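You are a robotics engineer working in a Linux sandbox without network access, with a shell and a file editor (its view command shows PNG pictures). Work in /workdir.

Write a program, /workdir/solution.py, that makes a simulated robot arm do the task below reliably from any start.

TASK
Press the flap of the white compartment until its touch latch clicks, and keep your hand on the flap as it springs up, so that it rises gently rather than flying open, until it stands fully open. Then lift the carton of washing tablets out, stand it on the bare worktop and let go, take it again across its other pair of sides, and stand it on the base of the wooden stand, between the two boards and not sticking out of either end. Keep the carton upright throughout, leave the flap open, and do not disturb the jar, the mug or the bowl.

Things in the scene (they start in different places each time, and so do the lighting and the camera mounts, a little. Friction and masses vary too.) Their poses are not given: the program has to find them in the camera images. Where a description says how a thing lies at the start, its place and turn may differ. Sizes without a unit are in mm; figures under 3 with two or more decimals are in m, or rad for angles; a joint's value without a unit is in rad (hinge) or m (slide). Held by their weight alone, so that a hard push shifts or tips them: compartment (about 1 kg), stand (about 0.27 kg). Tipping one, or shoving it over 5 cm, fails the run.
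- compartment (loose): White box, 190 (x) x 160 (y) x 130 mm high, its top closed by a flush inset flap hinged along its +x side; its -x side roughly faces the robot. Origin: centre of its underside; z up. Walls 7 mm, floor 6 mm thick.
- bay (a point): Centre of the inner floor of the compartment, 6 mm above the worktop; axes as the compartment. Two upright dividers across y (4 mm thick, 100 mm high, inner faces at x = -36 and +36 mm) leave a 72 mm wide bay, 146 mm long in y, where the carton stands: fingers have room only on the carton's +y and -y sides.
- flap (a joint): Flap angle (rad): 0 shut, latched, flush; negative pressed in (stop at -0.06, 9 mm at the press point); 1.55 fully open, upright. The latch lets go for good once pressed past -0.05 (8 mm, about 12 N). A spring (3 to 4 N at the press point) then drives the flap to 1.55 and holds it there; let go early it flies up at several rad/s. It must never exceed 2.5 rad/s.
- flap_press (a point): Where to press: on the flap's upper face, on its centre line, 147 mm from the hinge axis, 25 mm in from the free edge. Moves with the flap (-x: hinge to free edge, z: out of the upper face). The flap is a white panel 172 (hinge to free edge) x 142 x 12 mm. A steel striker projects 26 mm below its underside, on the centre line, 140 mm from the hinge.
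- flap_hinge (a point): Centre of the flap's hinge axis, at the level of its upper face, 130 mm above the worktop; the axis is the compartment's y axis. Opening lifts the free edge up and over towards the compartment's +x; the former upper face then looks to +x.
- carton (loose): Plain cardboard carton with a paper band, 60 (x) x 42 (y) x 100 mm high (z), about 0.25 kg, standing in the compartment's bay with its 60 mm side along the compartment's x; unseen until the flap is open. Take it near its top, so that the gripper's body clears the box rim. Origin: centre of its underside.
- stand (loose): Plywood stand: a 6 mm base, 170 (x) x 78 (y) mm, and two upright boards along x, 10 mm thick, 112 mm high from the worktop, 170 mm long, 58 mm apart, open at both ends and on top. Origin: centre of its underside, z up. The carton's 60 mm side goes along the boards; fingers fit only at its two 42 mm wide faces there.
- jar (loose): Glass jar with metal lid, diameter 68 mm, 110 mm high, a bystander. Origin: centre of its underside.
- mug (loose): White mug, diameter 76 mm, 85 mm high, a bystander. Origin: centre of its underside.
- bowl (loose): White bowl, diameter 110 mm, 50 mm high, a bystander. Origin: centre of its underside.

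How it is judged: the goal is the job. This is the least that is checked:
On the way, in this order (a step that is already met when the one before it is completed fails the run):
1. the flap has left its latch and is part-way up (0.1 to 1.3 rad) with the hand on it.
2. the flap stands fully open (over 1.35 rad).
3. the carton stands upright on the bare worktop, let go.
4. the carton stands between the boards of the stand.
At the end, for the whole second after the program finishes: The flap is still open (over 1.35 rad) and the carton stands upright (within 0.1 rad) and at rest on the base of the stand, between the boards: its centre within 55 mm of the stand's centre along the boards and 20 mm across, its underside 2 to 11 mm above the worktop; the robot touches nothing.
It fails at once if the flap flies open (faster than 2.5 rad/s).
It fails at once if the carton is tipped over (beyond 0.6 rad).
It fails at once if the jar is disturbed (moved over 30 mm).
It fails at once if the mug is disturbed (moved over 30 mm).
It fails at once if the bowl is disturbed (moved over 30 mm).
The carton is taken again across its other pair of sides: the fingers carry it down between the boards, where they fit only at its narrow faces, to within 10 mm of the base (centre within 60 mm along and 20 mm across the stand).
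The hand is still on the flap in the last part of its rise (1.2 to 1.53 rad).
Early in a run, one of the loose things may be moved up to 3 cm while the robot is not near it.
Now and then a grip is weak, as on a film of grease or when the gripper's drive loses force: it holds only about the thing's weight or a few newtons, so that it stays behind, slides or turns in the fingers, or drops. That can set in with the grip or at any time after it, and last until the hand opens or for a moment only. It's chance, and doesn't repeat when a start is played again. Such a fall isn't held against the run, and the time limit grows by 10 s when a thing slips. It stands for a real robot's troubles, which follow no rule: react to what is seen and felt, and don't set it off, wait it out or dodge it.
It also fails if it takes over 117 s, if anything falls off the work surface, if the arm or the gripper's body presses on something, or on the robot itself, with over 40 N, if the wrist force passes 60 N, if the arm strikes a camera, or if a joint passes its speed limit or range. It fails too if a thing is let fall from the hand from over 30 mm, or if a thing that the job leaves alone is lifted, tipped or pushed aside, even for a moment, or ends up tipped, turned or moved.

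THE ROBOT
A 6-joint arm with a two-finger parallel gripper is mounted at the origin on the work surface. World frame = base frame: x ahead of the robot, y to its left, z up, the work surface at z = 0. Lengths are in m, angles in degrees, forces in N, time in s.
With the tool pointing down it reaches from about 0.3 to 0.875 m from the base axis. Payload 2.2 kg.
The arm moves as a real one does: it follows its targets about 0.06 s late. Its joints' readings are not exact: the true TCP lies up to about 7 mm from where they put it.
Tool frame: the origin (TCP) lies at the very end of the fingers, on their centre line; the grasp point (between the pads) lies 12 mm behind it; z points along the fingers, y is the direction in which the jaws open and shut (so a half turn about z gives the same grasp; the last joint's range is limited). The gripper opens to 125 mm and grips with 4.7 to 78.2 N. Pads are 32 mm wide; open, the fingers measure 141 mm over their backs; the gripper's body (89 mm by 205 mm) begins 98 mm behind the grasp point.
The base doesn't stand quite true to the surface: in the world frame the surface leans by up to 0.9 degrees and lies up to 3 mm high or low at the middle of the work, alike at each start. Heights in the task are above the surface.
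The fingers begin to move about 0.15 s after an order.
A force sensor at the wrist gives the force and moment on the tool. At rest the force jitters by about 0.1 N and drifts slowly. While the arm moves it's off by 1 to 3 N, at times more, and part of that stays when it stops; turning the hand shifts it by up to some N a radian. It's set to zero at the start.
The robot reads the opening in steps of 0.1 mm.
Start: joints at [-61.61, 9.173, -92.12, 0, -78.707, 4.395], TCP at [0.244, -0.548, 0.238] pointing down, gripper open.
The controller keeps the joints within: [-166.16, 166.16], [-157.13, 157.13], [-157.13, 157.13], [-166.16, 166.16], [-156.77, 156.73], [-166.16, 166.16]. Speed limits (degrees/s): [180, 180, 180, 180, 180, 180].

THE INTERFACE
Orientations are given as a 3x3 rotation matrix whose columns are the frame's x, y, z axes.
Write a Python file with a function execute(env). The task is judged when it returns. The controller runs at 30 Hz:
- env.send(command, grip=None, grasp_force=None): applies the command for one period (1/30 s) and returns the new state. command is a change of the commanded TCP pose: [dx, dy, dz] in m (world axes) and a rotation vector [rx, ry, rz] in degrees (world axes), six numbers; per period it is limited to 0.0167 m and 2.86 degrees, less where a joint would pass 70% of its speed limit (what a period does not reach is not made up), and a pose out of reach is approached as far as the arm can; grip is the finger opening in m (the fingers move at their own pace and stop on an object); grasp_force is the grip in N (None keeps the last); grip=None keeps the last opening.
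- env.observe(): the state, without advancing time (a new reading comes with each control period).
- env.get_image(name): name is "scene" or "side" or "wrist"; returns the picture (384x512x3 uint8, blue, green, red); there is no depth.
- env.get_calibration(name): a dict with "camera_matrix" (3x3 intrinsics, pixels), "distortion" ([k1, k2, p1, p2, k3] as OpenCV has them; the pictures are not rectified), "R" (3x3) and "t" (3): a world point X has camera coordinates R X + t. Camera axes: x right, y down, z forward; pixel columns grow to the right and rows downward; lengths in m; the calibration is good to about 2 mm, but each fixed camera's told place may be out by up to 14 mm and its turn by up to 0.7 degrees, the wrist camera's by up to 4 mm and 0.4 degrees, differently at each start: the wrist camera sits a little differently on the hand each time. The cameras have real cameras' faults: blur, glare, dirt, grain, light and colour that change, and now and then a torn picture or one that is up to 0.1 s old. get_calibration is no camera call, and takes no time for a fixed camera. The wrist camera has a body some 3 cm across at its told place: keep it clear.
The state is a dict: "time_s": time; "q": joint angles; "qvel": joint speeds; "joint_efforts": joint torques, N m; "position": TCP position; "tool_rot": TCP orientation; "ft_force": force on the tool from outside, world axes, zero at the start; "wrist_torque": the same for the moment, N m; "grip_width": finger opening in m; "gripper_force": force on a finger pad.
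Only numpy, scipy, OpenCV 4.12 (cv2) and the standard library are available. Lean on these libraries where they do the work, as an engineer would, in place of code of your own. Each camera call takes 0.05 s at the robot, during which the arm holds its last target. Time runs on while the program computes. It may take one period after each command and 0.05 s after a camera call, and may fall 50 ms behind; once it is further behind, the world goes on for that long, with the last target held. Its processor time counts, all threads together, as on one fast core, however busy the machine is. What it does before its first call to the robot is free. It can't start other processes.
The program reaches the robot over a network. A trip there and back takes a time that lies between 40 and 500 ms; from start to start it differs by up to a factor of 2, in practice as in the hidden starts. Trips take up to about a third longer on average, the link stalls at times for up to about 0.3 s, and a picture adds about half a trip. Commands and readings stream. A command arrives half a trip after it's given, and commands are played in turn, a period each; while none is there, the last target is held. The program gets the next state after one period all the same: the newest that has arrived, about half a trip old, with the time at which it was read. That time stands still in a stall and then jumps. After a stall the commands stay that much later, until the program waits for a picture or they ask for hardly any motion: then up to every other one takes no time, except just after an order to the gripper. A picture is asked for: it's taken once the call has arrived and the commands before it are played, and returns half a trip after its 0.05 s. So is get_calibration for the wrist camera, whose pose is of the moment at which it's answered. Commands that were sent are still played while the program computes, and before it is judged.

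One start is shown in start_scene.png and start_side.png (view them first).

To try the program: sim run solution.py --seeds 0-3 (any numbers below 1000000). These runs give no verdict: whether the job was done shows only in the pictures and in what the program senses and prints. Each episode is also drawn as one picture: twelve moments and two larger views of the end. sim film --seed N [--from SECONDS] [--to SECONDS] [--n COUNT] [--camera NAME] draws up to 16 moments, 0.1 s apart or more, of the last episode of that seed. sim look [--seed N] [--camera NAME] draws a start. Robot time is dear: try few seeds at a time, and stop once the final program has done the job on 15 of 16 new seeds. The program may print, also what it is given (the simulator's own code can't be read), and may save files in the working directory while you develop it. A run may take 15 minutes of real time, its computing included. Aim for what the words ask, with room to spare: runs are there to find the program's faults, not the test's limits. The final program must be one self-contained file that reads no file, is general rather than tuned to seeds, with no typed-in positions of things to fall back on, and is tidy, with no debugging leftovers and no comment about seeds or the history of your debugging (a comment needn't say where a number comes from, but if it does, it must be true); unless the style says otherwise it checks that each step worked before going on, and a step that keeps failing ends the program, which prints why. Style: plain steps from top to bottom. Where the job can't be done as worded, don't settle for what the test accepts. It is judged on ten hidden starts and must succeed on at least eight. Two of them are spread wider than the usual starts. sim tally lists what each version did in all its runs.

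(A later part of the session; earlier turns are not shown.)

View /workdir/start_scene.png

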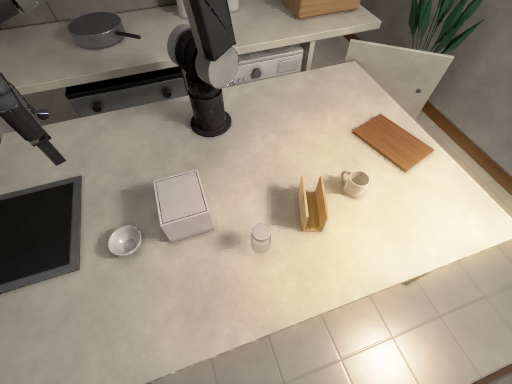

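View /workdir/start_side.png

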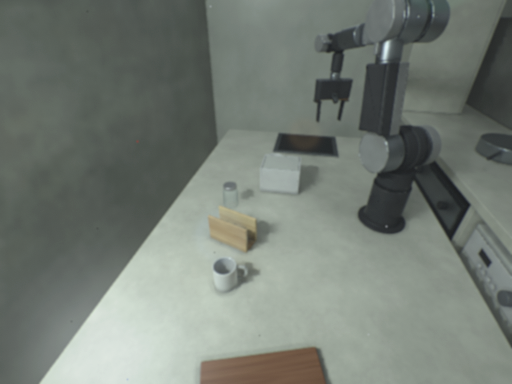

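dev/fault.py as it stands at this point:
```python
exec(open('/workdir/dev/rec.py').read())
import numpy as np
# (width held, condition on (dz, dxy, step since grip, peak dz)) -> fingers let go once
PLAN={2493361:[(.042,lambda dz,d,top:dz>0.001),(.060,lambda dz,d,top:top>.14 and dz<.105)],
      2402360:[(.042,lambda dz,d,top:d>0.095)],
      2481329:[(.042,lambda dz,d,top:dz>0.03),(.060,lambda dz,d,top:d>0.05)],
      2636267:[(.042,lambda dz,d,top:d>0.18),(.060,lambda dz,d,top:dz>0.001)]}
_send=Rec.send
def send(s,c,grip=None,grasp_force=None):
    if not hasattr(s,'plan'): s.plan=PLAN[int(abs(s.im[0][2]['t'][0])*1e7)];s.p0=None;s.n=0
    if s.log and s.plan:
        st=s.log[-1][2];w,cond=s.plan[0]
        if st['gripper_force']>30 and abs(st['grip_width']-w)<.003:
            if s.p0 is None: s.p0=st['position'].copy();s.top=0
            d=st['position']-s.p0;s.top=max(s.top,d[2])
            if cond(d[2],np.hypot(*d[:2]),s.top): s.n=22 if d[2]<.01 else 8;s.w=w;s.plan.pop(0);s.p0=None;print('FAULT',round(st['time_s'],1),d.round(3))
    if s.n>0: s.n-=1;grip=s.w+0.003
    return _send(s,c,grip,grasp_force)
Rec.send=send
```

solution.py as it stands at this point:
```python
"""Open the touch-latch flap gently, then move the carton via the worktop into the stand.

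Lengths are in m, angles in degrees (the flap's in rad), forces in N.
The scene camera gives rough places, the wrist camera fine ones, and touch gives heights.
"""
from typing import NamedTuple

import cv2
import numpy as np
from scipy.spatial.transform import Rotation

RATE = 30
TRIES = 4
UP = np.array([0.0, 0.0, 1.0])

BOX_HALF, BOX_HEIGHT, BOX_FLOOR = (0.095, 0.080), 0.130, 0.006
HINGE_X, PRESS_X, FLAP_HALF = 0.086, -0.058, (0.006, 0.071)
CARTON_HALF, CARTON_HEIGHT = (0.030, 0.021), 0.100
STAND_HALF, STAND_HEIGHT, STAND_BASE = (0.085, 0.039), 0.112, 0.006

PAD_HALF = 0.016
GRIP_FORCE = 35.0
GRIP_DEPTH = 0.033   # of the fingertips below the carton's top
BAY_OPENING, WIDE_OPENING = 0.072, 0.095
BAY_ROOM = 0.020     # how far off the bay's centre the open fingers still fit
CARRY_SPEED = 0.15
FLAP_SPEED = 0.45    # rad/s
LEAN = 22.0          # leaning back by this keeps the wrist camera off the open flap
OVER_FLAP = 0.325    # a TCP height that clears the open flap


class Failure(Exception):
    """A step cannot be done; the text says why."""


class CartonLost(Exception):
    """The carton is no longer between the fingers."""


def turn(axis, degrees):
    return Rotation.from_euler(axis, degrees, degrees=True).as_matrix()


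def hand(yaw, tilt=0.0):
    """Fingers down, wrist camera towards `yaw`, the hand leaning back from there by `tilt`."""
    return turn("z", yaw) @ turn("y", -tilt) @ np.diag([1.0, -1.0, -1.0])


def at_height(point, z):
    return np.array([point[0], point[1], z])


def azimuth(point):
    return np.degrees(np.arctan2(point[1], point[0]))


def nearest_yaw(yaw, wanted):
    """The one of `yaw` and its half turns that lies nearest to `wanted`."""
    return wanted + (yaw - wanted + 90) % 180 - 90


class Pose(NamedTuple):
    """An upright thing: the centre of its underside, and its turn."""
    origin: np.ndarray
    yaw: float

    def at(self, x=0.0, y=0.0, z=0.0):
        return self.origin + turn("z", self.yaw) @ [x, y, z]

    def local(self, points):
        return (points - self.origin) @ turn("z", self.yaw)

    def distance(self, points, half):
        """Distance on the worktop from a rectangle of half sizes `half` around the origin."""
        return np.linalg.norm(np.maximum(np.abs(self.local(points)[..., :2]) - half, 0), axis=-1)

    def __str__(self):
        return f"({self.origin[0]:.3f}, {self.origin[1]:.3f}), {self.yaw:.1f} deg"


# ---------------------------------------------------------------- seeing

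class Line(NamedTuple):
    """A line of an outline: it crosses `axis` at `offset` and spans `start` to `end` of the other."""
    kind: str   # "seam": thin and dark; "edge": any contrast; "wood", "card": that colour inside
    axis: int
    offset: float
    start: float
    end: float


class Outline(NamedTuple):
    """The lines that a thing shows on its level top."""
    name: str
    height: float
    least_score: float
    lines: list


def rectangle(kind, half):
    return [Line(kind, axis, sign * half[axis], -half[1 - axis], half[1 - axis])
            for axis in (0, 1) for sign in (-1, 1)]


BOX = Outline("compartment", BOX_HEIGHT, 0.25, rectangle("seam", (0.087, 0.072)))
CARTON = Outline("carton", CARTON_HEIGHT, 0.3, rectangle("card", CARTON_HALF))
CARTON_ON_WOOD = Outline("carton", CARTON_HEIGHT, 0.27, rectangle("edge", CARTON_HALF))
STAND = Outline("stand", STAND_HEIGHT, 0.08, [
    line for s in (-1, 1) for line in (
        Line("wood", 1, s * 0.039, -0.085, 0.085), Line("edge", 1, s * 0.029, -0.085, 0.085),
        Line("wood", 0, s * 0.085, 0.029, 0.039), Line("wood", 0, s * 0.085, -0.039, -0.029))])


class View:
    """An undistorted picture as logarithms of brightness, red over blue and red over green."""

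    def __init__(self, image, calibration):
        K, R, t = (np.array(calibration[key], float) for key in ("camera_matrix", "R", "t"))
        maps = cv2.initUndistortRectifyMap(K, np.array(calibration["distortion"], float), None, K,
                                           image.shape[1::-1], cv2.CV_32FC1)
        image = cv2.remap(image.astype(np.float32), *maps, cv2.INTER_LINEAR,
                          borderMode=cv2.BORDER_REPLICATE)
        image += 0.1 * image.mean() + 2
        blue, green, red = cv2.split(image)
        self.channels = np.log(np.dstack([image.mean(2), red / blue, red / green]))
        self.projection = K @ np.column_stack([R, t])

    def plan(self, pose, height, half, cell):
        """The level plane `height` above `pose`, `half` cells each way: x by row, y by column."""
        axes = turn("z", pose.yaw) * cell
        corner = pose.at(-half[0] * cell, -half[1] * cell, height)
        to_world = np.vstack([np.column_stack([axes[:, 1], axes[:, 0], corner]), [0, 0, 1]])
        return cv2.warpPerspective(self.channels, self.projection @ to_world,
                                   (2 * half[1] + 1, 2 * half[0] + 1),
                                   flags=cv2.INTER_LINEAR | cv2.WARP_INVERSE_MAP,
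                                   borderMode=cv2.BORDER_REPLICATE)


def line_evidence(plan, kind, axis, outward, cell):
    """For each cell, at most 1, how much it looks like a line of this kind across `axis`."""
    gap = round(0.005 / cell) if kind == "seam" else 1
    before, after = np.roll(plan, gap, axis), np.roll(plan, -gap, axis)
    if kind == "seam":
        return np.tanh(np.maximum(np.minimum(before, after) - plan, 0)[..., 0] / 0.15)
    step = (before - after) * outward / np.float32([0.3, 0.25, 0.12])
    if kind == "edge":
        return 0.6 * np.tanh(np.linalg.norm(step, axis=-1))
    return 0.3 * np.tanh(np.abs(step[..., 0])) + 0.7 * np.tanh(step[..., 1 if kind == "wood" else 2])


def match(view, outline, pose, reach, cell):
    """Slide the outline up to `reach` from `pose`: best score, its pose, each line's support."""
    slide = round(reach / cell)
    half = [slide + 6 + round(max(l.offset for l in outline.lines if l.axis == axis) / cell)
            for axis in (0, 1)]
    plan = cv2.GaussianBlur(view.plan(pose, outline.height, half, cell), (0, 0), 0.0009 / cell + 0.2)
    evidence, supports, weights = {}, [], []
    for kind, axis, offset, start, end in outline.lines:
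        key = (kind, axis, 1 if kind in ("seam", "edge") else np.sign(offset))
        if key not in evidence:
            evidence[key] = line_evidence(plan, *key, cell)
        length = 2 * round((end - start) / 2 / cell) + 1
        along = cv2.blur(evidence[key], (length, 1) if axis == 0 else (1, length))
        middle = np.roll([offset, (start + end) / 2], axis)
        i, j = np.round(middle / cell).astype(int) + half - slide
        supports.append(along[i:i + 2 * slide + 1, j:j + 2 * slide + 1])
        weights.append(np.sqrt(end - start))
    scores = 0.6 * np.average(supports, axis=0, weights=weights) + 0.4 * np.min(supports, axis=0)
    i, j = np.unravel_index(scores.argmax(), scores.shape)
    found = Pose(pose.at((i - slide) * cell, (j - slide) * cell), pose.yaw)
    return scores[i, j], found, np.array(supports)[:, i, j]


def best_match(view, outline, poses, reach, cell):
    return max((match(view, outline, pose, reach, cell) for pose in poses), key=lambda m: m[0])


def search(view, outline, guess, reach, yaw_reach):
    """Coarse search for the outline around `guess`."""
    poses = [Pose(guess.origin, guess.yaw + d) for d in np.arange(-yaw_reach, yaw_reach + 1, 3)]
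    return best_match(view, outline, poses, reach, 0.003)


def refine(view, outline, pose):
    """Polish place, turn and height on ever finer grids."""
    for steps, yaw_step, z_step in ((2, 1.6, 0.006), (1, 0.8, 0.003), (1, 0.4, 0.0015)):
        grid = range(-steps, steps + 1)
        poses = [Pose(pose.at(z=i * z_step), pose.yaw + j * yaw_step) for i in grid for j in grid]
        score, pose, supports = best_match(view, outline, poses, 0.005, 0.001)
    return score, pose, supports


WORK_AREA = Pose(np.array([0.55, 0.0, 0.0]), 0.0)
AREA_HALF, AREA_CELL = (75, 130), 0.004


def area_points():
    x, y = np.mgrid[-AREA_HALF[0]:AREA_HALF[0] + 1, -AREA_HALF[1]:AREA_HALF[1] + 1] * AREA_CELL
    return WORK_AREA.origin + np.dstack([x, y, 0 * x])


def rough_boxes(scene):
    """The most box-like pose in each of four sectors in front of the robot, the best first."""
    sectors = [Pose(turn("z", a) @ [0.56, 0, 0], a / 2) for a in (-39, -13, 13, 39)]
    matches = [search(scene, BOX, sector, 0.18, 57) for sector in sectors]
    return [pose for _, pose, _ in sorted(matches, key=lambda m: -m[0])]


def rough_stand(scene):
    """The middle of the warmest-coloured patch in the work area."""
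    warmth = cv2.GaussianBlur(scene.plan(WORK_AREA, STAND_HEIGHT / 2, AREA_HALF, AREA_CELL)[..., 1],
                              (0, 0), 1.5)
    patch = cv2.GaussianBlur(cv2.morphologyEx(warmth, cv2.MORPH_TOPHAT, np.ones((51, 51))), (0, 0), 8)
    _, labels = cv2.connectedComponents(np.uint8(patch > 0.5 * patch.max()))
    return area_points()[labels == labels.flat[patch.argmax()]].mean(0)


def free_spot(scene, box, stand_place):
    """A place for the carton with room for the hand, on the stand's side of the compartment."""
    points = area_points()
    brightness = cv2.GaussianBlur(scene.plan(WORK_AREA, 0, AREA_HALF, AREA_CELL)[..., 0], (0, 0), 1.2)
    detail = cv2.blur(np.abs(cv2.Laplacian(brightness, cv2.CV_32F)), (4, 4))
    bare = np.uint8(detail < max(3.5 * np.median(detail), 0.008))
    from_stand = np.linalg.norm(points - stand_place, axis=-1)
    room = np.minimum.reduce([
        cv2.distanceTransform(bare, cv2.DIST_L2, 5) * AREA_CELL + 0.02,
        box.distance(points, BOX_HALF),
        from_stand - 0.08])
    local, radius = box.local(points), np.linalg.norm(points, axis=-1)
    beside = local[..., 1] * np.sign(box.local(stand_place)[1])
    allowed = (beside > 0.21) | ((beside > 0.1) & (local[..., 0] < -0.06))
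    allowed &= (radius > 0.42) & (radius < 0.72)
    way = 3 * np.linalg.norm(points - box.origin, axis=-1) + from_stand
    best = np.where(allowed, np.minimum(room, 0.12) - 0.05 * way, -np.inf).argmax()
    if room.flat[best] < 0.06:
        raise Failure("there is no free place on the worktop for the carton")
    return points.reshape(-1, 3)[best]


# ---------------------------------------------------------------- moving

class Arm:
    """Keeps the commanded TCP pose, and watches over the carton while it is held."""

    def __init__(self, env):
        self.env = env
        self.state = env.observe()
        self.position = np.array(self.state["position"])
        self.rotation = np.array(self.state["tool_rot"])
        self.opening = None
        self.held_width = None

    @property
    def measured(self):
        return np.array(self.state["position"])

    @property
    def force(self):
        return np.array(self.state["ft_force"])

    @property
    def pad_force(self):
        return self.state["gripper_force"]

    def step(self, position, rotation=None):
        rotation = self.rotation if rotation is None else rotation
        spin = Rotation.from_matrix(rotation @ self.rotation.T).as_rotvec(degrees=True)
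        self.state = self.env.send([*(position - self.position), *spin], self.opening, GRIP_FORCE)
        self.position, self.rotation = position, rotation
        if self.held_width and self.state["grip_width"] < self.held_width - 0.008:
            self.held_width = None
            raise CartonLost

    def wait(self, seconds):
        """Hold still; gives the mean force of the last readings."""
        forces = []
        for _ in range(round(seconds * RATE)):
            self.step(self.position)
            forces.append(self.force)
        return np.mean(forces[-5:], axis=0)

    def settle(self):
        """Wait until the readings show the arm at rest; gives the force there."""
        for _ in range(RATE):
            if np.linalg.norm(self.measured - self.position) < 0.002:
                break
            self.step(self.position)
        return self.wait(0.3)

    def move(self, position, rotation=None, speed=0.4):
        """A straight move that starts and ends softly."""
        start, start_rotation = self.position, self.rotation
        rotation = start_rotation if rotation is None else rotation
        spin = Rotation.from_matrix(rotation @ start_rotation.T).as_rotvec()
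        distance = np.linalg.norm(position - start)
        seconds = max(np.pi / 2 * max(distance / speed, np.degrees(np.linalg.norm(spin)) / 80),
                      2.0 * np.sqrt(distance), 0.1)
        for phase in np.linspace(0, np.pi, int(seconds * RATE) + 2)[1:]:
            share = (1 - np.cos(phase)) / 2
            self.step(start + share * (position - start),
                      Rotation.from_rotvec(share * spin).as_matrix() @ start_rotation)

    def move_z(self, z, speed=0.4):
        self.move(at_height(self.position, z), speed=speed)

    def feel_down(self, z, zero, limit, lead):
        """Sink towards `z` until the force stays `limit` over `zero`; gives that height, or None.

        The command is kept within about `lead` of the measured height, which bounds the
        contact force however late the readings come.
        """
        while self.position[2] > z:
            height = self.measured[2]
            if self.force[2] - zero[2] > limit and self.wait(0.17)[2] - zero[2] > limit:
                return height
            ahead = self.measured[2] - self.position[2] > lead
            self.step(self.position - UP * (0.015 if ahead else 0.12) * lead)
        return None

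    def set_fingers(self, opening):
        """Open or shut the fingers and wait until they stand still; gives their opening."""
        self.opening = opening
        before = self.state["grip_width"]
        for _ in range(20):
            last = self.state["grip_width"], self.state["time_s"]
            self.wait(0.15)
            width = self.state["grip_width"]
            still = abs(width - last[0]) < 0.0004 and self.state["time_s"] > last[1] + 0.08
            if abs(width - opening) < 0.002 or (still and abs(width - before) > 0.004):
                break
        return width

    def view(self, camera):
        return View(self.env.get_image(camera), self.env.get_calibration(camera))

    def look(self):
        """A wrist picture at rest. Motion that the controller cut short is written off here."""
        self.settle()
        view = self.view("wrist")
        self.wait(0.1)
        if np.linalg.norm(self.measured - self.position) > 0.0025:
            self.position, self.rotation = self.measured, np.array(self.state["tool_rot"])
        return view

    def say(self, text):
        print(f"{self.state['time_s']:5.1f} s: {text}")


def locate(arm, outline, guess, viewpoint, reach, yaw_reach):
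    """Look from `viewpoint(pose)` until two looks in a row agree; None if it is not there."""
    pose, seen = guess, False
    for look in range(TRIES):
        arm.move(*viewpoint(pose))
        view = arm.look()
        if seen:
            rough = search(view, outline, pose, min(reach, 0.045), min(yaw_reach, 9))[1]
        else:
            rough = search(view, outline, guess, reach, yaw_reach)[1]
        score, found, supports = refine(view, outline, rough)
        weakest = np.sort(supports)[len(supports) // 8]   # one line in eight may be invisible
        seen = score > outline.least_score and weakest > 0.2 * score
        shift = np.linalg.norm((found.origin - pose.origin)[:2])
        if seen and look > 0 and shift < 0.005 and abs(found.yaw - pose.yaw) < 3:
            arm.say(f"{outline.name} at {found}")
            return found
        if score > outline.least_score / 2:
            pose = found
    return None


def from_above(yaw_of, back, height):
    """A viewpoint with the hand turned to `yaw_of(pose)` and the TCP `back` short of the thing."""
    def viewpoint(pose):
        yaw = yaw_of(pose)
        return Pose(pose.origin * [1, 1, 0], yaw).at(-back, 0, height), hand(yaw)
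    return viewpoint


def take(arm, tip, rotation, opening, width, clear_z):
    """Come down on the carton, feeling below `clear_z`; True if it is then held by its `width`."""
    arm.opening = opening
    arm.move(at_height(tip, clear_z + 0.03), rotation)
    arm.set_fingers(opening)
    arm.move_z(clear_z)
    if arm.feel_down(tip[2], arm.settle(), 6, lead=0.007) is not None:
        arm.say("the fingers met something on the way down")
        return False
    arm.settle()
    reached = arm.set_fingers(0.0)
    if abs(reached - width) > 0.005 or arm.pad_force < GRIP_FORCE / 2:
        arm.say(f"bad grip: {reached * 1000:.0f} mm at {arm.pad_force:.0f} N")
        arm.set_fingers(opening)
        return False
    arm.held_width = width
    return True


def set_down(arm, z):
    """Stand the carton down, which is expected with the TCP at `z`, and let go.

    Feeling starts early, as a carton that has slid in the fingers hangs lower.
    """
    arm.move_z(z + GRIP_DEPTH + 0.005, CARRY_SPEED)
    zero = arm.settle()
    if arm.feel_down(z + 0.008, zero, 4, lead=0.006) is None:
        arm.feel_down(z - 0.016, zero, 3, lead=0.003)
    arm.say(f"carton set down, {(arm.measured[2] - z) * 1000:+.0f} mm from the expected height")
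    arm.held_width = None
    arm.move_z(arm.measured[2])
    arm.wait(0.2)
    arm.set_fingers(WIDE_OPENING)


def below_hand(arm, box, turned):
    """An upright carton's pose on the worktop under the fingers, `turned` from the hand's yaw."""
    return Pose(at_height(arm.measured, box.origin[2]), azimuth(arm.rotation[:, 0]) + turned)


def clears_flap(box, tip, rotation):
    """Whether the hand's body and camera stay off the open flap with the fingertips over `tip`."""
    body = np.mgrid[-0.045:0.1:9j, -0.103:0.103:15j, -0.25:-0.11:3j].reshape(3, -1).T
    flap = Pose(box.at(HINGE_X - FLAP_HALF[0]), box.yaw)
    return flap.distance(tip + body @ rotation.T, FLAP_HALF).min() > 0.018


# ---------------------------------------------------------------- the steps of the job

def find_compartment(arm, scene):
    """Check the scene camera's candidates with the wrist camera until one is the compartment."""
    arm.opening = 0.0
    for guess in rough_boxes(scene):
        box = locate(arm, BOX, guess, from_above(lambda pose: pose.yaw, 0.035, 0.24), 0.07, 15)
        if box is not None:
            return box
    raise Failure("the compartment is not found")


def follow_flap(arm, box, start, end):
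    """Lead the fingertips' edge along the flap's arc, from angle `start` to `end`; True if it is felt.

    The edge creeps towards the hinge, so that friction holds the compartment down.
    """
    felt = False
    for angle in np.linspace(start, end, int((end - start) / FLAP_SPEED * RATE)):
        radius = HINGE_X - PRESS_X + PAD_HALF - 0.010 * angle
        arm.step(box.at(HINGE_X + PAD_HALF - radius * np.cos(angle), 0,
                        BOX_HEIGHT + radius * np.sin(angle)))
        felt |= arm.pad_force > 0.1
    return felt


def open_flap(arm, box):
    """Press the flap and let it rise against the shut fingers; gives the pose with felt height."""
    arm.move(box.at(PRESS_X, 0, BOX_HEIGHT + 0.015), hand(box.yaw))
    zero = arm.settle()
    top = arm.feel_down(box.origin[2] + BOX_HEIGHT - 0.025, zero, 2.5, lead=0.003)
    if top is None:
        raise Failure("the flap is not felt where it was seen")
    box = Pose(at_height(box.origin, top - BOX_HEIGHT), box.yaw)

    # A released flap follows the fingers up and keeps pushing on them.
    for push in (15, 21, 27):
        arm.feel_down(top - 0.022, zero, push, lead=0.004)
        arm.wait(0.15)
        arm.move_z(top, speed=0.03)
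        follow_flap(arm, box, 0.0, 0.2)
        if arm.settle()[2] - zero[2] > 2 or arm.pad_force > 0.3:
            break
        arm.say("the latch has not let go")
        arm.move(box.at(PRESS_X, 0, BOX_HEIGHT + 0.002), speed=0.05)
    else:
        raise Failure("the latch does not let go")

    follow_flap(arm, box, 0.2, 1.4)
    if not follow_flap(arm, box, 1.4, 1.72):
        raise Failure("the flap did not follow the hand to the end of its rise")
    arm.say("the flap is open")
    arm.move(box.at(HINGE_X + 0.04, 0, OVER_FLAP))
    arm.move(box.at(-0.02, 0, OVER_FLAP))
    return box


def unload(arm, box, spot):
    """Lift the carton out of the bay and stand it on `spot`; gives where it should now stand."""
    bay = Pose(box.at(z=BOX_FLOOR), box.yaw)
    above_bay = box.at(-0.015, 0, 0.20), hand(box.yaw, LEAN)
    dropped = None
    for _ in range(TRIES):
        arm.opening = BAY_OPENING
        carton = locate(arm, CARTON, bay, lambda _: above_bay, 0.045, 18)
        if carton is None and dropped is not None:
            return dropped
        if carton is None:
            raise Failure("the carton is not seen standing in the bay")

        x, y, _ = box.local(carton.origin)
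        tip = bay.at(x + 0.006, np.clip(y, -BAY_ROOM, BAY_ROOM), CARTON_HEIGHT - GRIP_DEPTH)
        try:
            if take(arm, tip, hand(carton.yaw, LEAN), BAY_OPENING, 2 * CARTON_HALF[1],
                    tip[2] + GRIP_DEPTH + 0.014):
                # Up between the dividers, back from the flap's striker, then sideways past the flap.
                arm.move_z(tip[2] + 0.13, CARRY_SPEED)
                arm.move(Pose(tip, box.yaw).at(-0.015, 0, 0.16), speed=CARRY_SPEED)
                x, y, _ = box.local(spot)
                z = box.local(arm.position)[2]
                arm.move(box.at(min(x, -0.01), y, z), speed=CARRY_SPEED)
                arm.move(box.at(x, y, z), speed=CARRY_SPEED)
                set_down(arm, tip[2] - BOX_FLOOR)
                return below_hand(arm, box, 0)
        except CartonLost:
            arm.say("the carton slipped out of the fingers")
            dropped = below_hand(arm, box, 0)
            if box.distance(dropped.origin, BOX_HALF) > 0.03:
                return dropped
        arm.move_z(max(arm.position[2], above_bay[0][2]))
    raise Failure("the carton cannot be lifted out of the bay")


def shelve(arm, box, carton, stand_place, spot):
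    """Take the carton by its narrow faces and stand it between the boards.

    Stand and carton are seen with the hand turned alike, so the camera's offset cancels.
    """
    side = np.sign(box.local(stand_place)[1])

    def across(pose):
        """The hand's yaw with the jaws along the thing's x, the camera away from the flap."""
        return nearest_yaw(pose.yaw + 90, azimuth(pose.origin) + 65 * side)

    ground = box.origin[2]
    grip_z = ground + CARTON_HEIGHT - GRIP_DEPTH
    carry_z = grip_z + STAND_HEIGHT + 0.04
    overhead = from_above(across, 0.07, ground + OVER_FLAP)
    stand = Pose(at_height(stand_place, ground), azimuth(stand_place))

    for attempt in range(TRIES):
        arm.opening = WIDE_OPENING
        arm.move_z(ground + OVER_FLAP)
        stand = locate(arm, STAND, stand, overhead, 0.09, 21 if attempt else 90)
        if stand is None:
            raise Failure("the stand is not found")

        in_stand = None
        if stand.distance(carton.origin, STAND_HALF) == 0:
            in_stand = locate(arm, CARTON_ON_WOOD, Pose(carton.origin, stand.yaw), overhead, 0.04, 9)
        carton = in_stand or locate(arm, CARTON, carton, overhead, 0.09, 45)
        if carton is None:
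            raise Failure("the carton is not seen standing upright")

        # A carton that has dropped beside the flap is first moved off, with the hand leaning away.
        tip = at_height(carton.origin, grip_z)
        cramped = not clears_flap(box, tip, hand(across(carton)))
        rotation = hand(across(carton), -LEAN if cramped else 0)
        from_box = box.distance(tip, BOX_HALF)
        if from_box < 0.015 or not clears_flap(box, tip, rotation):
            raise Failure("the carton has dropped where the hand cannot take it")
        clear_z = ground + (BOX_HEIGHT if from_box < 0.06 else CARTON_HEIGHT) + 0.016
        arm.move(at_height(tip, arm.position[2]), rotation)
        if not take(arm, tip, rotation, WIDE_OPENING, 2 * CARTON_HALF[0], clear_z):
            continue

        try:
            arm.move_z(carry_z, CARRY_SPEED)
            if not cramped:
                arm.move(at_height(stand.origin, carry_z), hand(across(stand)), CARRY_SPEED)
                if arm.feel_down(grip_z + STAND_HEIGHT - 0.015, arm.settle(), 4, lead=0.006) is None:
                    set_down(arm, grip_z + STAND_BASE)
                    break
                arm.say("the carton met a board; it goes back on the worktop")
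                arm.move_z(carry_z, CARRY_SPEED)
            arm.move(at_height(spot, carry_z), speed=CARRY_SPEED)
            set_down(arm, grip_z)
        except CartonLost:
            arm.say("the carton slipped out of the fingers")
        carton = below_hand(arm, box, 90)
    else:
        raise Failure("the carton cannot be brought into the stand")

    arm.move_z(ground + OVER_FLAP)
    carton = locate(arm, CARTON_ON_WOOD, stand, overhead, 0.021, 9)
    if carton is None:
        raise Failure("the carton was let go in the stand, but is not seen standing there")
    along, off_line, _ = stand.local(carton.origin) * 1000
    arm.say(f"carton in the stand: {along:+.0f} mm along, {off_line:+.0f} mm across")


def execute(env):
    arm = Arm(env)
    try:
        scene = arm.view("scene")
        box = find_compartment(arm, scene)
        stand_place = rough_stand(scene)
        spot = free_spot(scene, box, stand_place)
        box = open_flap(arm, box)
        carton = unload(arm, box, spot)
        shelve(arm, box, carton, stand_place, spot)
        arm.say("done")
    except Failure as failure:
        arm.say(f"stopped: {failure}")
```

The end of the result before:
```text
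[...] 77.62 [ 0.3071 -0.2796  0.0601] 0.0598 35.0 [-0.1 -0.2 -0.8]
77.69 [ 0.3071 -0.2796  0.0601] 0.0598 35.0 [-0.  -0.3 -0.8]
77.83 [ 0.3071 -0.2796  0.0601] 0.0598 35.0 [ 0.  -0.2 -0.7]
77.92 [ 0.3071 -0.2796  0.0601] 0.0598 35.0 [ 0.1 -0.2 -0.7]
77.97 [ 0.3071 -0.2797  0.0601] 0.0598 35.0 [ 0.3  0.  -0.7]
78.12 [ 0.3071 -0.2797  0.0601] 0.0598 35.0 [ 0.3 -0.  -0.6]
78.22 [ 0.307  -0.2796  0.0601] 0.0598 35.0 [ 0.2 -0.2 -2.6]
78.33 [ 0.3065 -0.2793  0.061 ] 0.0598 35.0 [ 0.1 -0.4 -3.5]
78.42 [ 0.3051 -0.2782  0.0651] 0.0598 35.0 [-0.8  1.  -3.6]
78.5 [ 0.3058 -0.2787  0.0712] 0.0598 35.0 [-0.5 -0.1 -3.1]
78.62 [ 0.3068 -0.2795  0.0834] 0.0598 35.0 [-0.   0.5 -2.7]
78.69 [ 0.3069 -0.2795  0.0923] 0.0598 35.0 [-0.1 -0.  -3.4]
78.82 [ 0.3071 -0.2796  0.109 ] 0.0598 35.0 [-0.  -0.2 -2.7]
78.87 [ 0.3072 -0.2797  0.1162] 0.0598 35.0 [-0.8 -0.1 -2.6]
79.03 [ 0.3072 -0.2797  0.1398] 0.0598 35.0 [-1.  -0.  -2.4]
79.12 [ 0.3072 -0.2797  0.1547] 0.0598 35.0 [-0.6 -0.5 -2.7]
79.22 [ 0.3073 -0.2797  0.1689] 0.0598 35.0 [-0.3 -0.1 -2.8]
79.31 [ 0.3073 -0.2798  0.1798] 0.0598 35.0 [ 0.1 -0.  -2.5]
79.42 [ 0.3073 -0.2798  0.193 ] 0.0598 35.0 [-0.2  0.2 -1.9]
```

```bash
cd /workdir; python3 - <<'E'
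s=open('solution.py').read()
def rep(a,b):
    global s
    assert s.count(a)==1,a
    s=s.replace(a,b)
rep('/ 80),','/ 60),')
rep('''speed=0.4):
        """A straight move that starts and ends softly."""''','''speed=0.4, until=None):
        """A straight move that starts and ends softly; it is broken off once `until()` is true."""''')
rep('''            share = (1 - np.cos(phase)) / 2
''','''            if until and until():
                return
            share = (1 - np.cos(phase)) / 2
''')
rep('''    def step(self, position''','''    def grip_is_weak(self):
        return self.pad_force < 0.75 * GRIP_FORCE

    def step(self, position''')
rep('''        if np.linalg.norm(self.measured - self.position) > 0.0025:
            self.position, self.rotation = self.measured, np.array(self.state["tool_rot"])''','''        rotation = np.array(self.state["tool_rot"])
        if (np.linalg.norm(self.measured - self.position) > 0.0025
                or Rotation.from_matrix(rotation @ self.rotation.T).magnitude() > np.radians(0.5)):
            self.position, self.rotation = self.measured, rotation''')
rep('arm.pad_force < GRIP_FORCE / 2','arm.grip_is_weak()')
rep('def set_down(arm, z):','def set_down(arm, z, opening=WIDE_OPENING):')
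rep('arm.move_z(z + GRIP_DEPTH + 0.005, CARRY_SPEED)','arm.move_z(min(arm.position[2], z + GRIP_DEPTH + 0.005), CARRY_SPEED)')
rep('zero, 4, lead=0.006) is None','zero, 4, lead=0.005) is None')
rep('''    arm.set_fingers(WIDE_OPENING)

''','''    arm.set_fingers(opening)


def lift(arm, z, opening):
    """Raise the carton until the TCP is at `z`; if the grip weakens, put it back and give False."""
    start = arm.position[2]
    arm.move(at_height(arm.position, z), speed=CARRY_SPEED, until=arm.grip_is_weak)
    if not arm.grip_is_weak():
        return True
    arm.say(f"the grip has weakened to {arm.pad_force:.0f} N; the carton goes back down")
    set_down(arm, start, opening)
    return False

''')
rep('''        try:
            if take(arm, tip, hand(carton.yaw, LEAN), BAY_OPENING, 2 * CARTON_HALF[1],
                    tip[2] + GRIP_DEPTH + 0.014):
                # Up between the dividers, back from the flap's striker, then sideways past the flap.
                arm.move_z(tip[2] + 0.13, CARRY_SPEED)
''','''        held = take(arm, tip, hand(carton.yaw, LEAN), BAY_OPENING, 2 * CARTON_HALF[1],
                    tip[2] + GRIP_DEPTH + 0.014)
        try:
            # Up between the dividers, back from the flap's striker, then sideways past the flap.
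            if held and lift(arm, tip[2] + 0.13, BAY_OPENING):
''')
rep('''        if not take(arm, tip, rotation, WIDE_OPENING, 2 * CARTON_HALF[0], clear_z):
            continue

        try:
            arm.move_z(carry_z, CARRY_SPEED)
            if not cramped:
''','''        held = take(arm, tip, rotation, WIDE_OPENING, 2 * CARTON_HALF[0], clear_z)

        try:
            if not (held and lift(arm, carry_z, WIDE_OPENING)):
                continue
            if not cramped:
                stand_untouched = False
''')
rep('''    for attempt in range(TRIES):
        arm.opening = WIDE_OPENING
        arm.move_z(ground + OVER_FLAP)
        stand = locate(arm, STAND, stand, overhead, 0.09, 21 if attempt else 90)
        if stand is None:
            raise Failure("the stand is not found")
''','''    stand_untouched = False   # since it was last seen

    for attempt in range(TRIES):
        arm.opening = WIDE_OPENING
        arm.move_z(ground + OVER_FLAP)
        if not stand_untouched:
            stand = locate(arm, STAND, stand, overhead, 0.09, 21 if attempt else 90)
            if stand is None:
                raise Failure("the stand is not found")
            stand_untouched = True
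''')
rep('azimuth(stand_place))\n\n    stand_untouched','azimuth(stand_place))\n    stand_untouched')
open('solution.py','w').write(s)
E
cat > dev/fault.py <<'E'
exec(open('/workdir/dev/rec.py').read())
import numpy as np
# 'weak': the drive's force is cut until the hand opens; 'drop': the fingers let go for a moment
PLAN={2402360:[('weak',.042,lambda dz,d,top:dz>0.03),('weak',.060,lambda dz,d,top:dz>0.002)],
      2481329:[('drop',.042,lambda dz,d,top:dz>0.03),('weak',.060,lambda dz,d,top:dz>0.07)]}
_send=Rec.send
def send(s,c,grip=None,grasp_force=None):
    if not hasattr(s,'plan'): s.plan=PLAN[int(abs(s.im[0][2]['t'][0])*1e7)];s.p0=None;s.n=0;s.weak=False
    if grip and grip>0.01: s.weak=False;s.p0=None
    if s.log and s.plan:
        st=s.log[-1][2];kind,w,cond=s.plan[0]
        if st['gripper_force']>30 and abs(st['grip_width']-w)<.003 and not grip:
            if s.p0 is None: s.p0=st['position'].copy();s.top=0
            d=st['position']-s.p0;s.top=max(s.top,d[2])
            if cond(d[2],np.hypot(*d[:2]),s.top):
                s.n=8*(kind=='drop');s.weak=kind=='weak';s.w=w;s.plan.pop(0);s.p0=None;print('FAULT',kind,round(st['time_s'],1),d.round(3))
    if s.n>0: s.n-=1;grip=s.w+0.003
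    return _send(s,c,grip,4.7 if s.weak else grasp_force)
Rec.send=send
E
sim run dev/fault.py --seeds 7,9
```

```text
seed 7: ran (93.84 s, 0.67 s of it while the program computed)
  peaks (forces smoothed over 0.04 s; joint_speed as a share of its limit): {'wrist_N': 22.05, 'joint_speed': 0.42}
  printed:
      5.1 s: compartment at (0.524, -0.200), -16.7 deg
     14.2 s: the flap is open
     18.5 s: carton at (0.522, -0.205), -17.9 deg
    FAULT weak 23.9 [-0.   -0.    0.03]
     24.1 s: the grip has weakened to 5 N; the carton goes back down
     28.3 s: carton set down, -1 mm from the expected height
     32.1 s: carton at (0.523, -0.203), -18.3 deg
     48.5 s: carton set down, -5 mm from the expected height
     56.9 s: stand at (0.425, 0.176), 13.8 deg
     60.2 s: carton at (0.649, 0.170), -17.9 deg
    FAULT weak 66.4 [-0.002 -0.     0.003]
     66.6 s: the grip has weakened to 4 N; the carton goes back down
     66.9 s: the carton slipped out of the fingers
     70.8 s: carton at (0.663, 0.160), 168.9 deg
     87.9 s: carton set down, -1 mm from the expected height
     92.4 s: carton at (0.424, 0.177), 13.6 deg
     92.4 s: carton in the stand: +0 mm along, +1 mm across
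     92.4 s: done
    rec 2402360
seed 9: ran (113.56 s, 0.58 s of it while the program computed)
  peaks (forces smoothed over 0.04 s; joint_speed as a share of its limit): {'wrist_N': 24.29, 'joint_speed': 0.34}
  printed:
      5.3 s: compartment at (0.458, -0.232), 4.9 deg
     14.9 s: the flap is open
     19.0 s: carton at (0.457, -0.232), 2.7 deg
     24.4 s: the grip has weakened to 17 N; the carton goes back down
     26.5 s: carton set down, -14 mm from the expected height
     30.5 s: carton at (0.457, -0.232), 3.1 deg
     35.1 s: bad grip: 42 mm at 26 N
     38.9 s: carton at (0.458, -0.232), 2.9 deg
    FAULT drop 44.1 [-0.    -0.001  0.031]
     44.5 s: the grip has weakened to 0 N; the carton goes back down
     44.8 s: the carton slipped out of the fingers
     47.5 s: carton at (0.462, -0.237), 5.9 deg
     62.0 s: carton set down, -4 mm from the expected height
     69.5 s: stand at (0.582, 0.301), 17.7 deg
     73.4 s: carton at (0.470, -0.018), 6.9 deg
    FAULT weak 79.9 [0.001 0.    0.071]
     80.1 s: the grip has weakened to 4 N; the carton goes back down
     84.5 s: carton set down, -0 mm from the expected height
     89.1 s: carton at (0.472, -0.016), 6.9 deg
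    107.4 s: carton set down, -5 mm from the expected height
    112.1 s: carton at (0.584, 0.302), 16.7 deg
    112.1 s: carton in the stand: +2 mm along, +1 mm across
    112.1 s: done
    rec 2481329
seed 7 drawn, picture: /workdir/pics/film_49_7.png
seed 9 drawn, picture: /workdir/pics/film_49_9.png
2 run
```

```bash
cd /workdir; python3 - <<'E'
import pickle,numpy as np
im,log=pickle.load(open('/workdir/dev/data/r2481329.pkl','rb'));S=[l[2] for l in log]
for a,b in ((23.9,24.7),(34.7,35.5)):
  print([(round(s['time_s'],2),round(s['grip_width']*1e3,1),round(s['gripper_force'],1)) for s in S if a<s['time_s']<b])
E
```

```text
[(23.91, 72.0, 0.0), (23.94, 72.0, 0.0), (23.99, 71.7, 0.0), (24.03, 66.0, 0.0), (24.06, 60.8, 0.0), (24.09, 52.8, 0.0), (24.12, 44.3, 0.0), (24.16, 41.8, 35.0), (24.19, 41.8, 35.0), (24.23, 41.8, 35.0), (24.26, 41.8, 35.0), (24.29, 41.8, 35.0), (24.32, 41.8, 35.0), (24.36, 41.9, 16.7), (24.39, 41.9, 12.0), (24.43, 41.9, 11.0), (24.46, 41.9, 10.9), (24.49, 41.9, 10.9), (24.52, 41.9, 10.8), (24.57, 41.9, 10.8), (24.59, 41.9, 10.8), (24.62, 41.9, 10.8), (24.66, 41.9, 10.8), (24.69, 41.9, 10.8)]
[(34.71, 72.0, 0.0), (34.74, 72.0, 0.0), (34.77, 72.0, 0.0), (34.81, 71.7, 0.0), (34.84, 67.5, 0.0), (34.88, 60.8, 0.0), (34.9, 54.9, 0.0), (34.92, 48.7, 0.0), (34.98, 41.8, 35.0), (34.98, 41.8, 35.0), (35.02, 41.8, 34.9), (35.08, 41.8, 35.0), (35.11, 41.8, 35.0), (35.12, 41.8, 25.9), (35.18, 41.9, 19.8), (35.21, 41.9, 19.5), (35.23, 41.9, 19.4), (35.27, 41.9, 19.4), (35.31, 41.9, 19.4), (35.33, 41.9, 19.4), (35.38, 41.9, 19.4), (35.41, 41.9, 19.4), (35.44, 41.9, 19.4), (35.47, 43.0, 0.0)]
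```

```bash
cd /workdir; md5sum solution.py; sim run solution.py --seeds 7000-7007 | grep -v -e 'printed' -e ' at (' -e 'flap is open' | sed 's/(forces.*limit)//'
```

```text
aa8c3eeb372fea09dc17da74e8224da8  solution.py
seed 7000: ran (80.41 s, 0.67 s of it while the program computed)
  peaks : {'wrist_N': 20.95, 'joint_speed': 0.43}
     36.4 s: carton set down, -3 mm from the expected height
     73.2 s: carton set down, -6 mm from the expected height
     78.9 s: carton in the stand: +3 mm along, +0 mm across
     78.9 s: done
seed 7001: ran (71.12 s, 0.72 s of it while the program computed)
  peaks : {'wrist_N': 23.74, 'joint_speed': 0.41}
     35.4 s: carton set down, +3 mm from the expected height
     65.0 s: carton set down, +2 mm from the expected height
     69.6 s: carton in the stand: -1 mm along, -0 mm across
     69.6 s: done
seed 7002: ran (76.19 s, 0.65 s of it while the program computed)
  peaks : {'wrist_N': 21.48, 'joint_speed': 0.38}
     37.8 s: carton set down, +3 mm from the expected height
     69.4 s: carton set down, +1 mm from the expected height
     74.6 s: carton in the stand: +0 mm along, +1 mm across
     74.6 s: done
seed 7003: ran (72.43 s, 0.66 s of it while the program computed)
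  peaks : {'wrist_N': 23.27, 'joint_speed': 0.43}
     34.9 s: carton set down, -4 mm from the expected height
     65.8 s: carton set down, -4 mm from the expected height
     70.9 s: carton in the stand: +2 mm along, +2 mm across
     70.9 s: done
seed 7004: ran (70.11 s, 0.72 s of it while the program computed)
  peaks : {'wrist_N': 23.59, 'joint_speed': 0.34}
     34.0 s: carton set down, -4 mm from the expected height
     63.8 s: carton set down, -5 mm from the expected height
     68.6 s: carton in the stand: -2 mm along, -0 mm across
     68.6 s: done
seed 7005: ran (81.93 s, 0.82 s of it while the program computed)
  peaks : {'wrist_N': 24.35, 'joint_speed': 0.39}
     38.4 s: carton set down, -3 mm from the expected height
     74.8 s: carton set down, -5 mm from the expected height
     80.3 s: carton in the stand: +0 mm along, +1 mm across
     80.3 s: done
seed 7006: ran (75.25 s, 0.64 s of it while the program computed)
  peaks : {'wrist_N': 24.48, 'joint_speed': 0.52}
     38.5 s: carton set down, +5 mm from the expected height
     68.9 s: carton set down, -3 mm from the expected height
     73.8 s: carton in the stand: -1 mm along, +1 mm across
     73.8 s: done
seed 7007: ran (71.51 s, 0.78 s of it while the program computed)
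  peaks : {'wrist_N': 21.47, 'joint_speed': 0.41}
     34.6 s: carton set down, -4 mm from the expected height
     65.0 s: carton set down, -3 mm from the expected height
     70.0 s: carton in the stand: +1 mm along, +2 mm across
     70.0 s: done
seed 7000 drawn, picture: /workdir/pics/film_57_7000.png
seed 7001 drawn, picture: /workdir/pics/film_57_7001.png
seed 7002 drawn, picture: /workdir/pics/film_57_7002.png
seed 7003 drawn, picture: /workdir/pics/film_57_7003.png
seed 7004 drawn, picture: /workdir/pics/film_57_7004.png
seed 7005 drawn, picture: /workdir/pics/film_57_7005.png
seed 7006 drawn, picture: /workdir/pics/film_57_7006.png
seed 7007 drawn, picture: /workdir/pics/film_57_7007.png
8 run
```

```bash
cd /workdir; sim run solution.py --seeds 7008-7015 | grep -v -e 'printed' -e ' at (' -e 'flap is open' | sed 's/(forces.*limit)//'; python3 - <<'E'
import cv2,glob,numpy as np
T=[]
for s in range(7000,7016):
    I=cv2.imread(sorted(glob.glob(f'pics/film_*_{s}.png'))[-1])
    T.append(np.hstack([I[0:225,0:300],I[450:675,900:1200],cv2.resize(I[675:,:600],(300,225),interpolation=cv2.INTER_AREA)]))
cv2.imwrite('m.png',np.vstack([np.hstack(T[i:i+2]) for i in range(0,16,2)]))
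E
```

View /workdir/m.png

```text
seed 7008: ran (78.05 s, 0.68 s of it while the program computed)
  peaks : {'wrist_N': 22.24, 'joint_speed': 0.43}
     39.0 s: carton set down, +3 mm from the expected height
     71.3 s: carton set down, +2 mm from the expected height
     76.5 s: carton in the stand: +1 mm along, -1 mm across
     76.5 s: done
seed 7009: ran (73.82 s, 0.68 s of it while the program computed)
  peaks : {'wrist_N': 22.33, 'joint_speed': 0.41}
     37.7 s: carton set down, +3 mm from the expected height
     67.4 s: carton set down, +0 mm from the expected height
     72.3 s: carton in the stand: -0 mm along, +3 mm across
     72.3 s: done
seed 7010: ran (79.97 s, 0.78 s of it while the program computed)
  peaks : {'wrist_N': 24.97, 'joint_speed': 0.38}
     40.8 s: carton set down, +4 mm from the expected height
     72.4 s: carton set down, +1 mm from the expected height
     78.4 s: carton in the stand: +3 mm along, +2 mm across
     78.4 s: done
seed 7011: ran (90.48 s, 0.8 s of it while the program computed)
  peaks : {'wrist_N': 21.43, 'joint_speed': 0.43}
     37.7 s: carton set down, -3 mm from the expected height
     58.1 s: bad grip: 60 mm at 20 N
     83.7 s: carton set down, -3 mm from the expected height
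     88.9 s: carton in the stand: +1 mm along, +0 mm across
     88.9 s: done
seed 7012: ran (82.08 s, 0.78 s of it while the program computed)
  peaks : {'wrist_N': 24.32, 'joint_speed': 0.42}
     41.2 s: carton set down, +13 mm from the expected height
     75.1 s: carton set down, -3 mm from the expected height
     80.5 s: carton in the stand: -0 mm along, +2 mm across
     80.5 s: done
seed 7013: ran (78.17 s, 0.63 s of it while the program computed)
  peaks : {'wrist_N': 23.63, 'joint_speed': 0.42}
     37.4 s: carton set down, -3 mm from the expected height
     71.2 s: carton set down, +1 mm from the expected height
     76.6 s: carton in the stand: +1 mm along, +2 mm across
     76.6 s: done
seed 7014: ran (72.1 s, 0.75 s of it while the program computed)
  peaks : {'wrist_N': 21.51, 'joint_speed': 0.41}
     33.9 s: carton set down, -4 mm from the expected height
     65.8 s: carton set down, -6 mm from the expected height
     70.6 s: carton in the stand: +1 mm along, +1 mm across
     70.6 s: done
seed 7015: ran (73.05 s, 0.7 s of it while the program computed)
  peaks : {'wrist_N': 22.96, 'joint_speed': 0.38}
     37.2 s: carton set down, +2 mm from the expected height
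     66.7 s: carton set down, +3 mm from the expected height
     71.6 s: carton in the stand: +4 mm along, +1 mm across
     71.6 s: done
seed 7008 drawn, picture: /workdir/pics/film_65_7008.png
seed 7009 drawn, picture: /workdir/pics/film_65_7009.png
seed 7010 drawn, picture: /workdir/pics/film_65_7010.png
seed 7011 drawn, picture: /workdir/pics/film_65_7011.png
seed 7012 drawn, picture: /workdir/pics/film_65_7012.png
seed 7013 drawn, picture: /workdir/pics/film_65_7013.png
seed 7014 drawn, picture: /workdir/pics/film_65_7014.png
seed 7015 drawn, picture: /workdir/pics/film_65_7015.png
8 run
```

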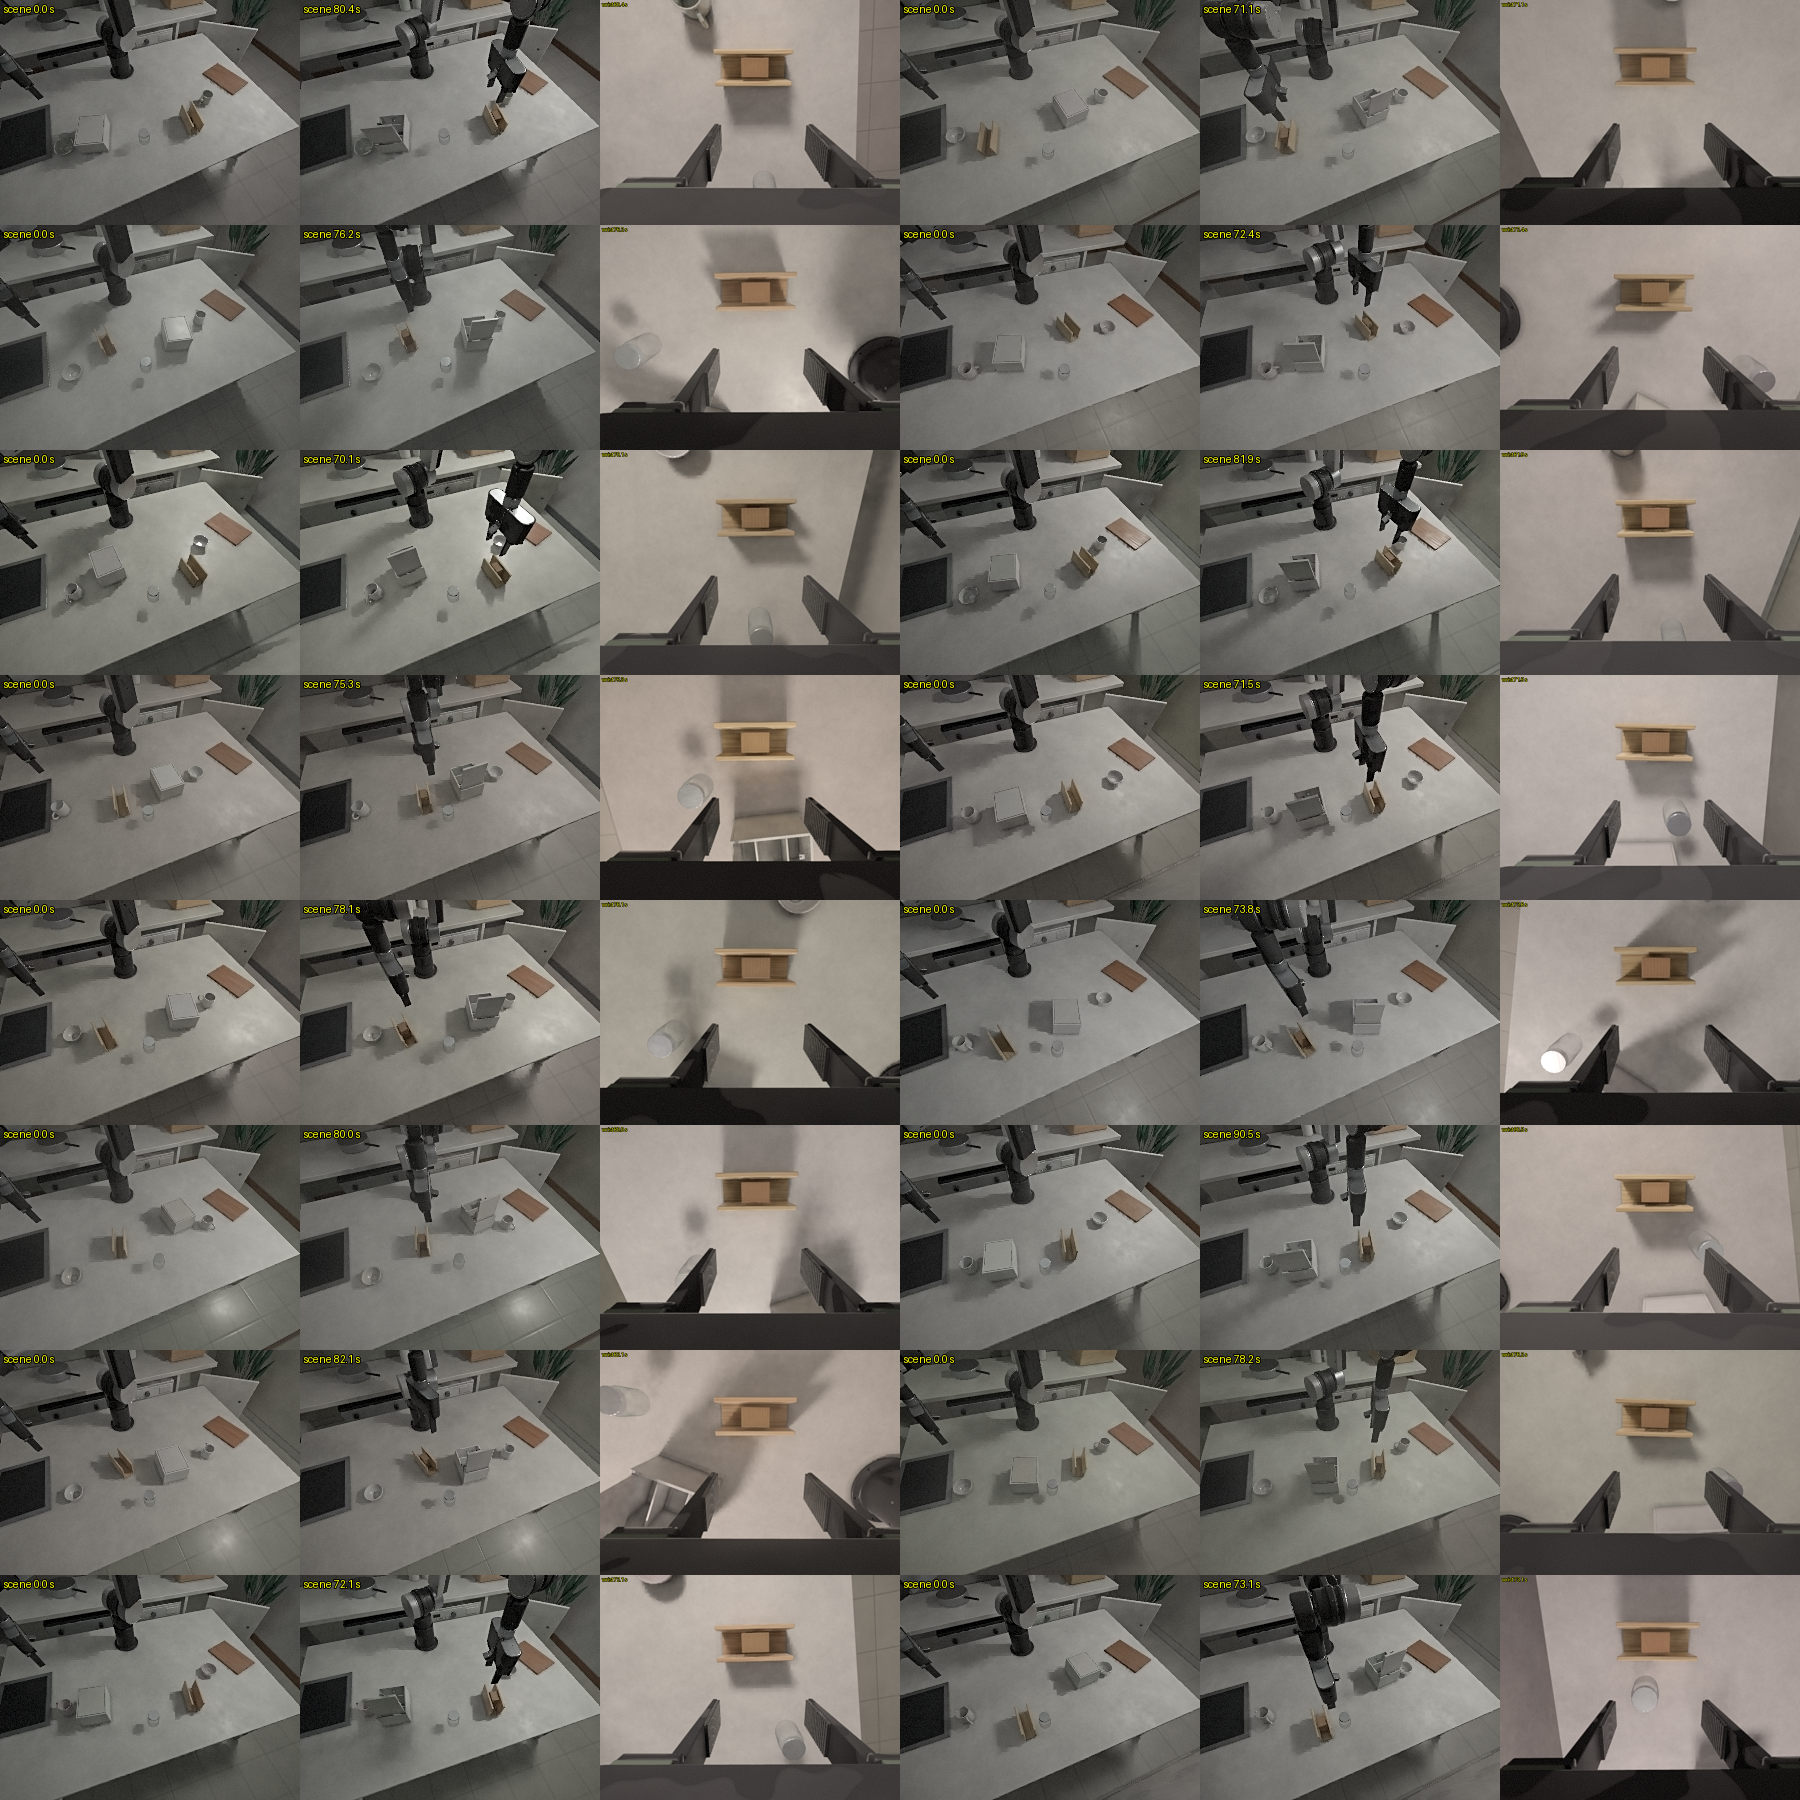

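```bash
cd /workdir; md5sum solution.py; sim tally | tail -25; grep -n -i -e seed -e 'open(' -e pickle -e debug solution.py; rm -f m*.png; wc -l solution.py
```

```text
aa8c3eeb372fea09dc17da74e8224da8  solution.py
version 1, dev/probe0.py: 1 runs, on seeds 0; peak wrist force 2 N, highest fall 0 mm, largest shift of a thing to be left alone 0 mm
version 2, dev/probe1.py: 16 runs, on seeds 0-15; peak wrist force 0 N, highest fall 0 mm, largest shift of a thing to be left alone 0 mm
version 3, dev/probe2.py: 1 runs, on seeds 1; peak wrist force 25 N, highest fall 0 mm, largest shift of a thing to be left alone 0 mm
version 4, dev/rec.py: 13 runs, on seeds 0-11,501; peak wrist force 30 N, highest fall 0 mm, largest shift of a thing to be left alone 0 mm
version 5, dev/fault.py: 4 runs, on seeds 6-7,9-10; peak wrist force 61 N, highest fall 133 mm, largest shift of a thing to be left alone 0 mm
version 6, solution.py: 12 runs, on seeds 117,128,142,146,500-507; peak wrist force 35 N, highest fall 0 mm, largest shift of a thing to be left alone 0 mm
version 7, dev/fault.py: 2 runs, on seeds 7,9; peak wrist force 24 N, highest fall 50 mm, largest shift of a thing to be left alone 0 mm
version 8, solution.py as it stands: 16 runs, on seeds 7000-7015; peak wrist force 25 N, highest fall 0 mm, largest shift of a thing to be left alone 0 mm
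621 solution.py
```

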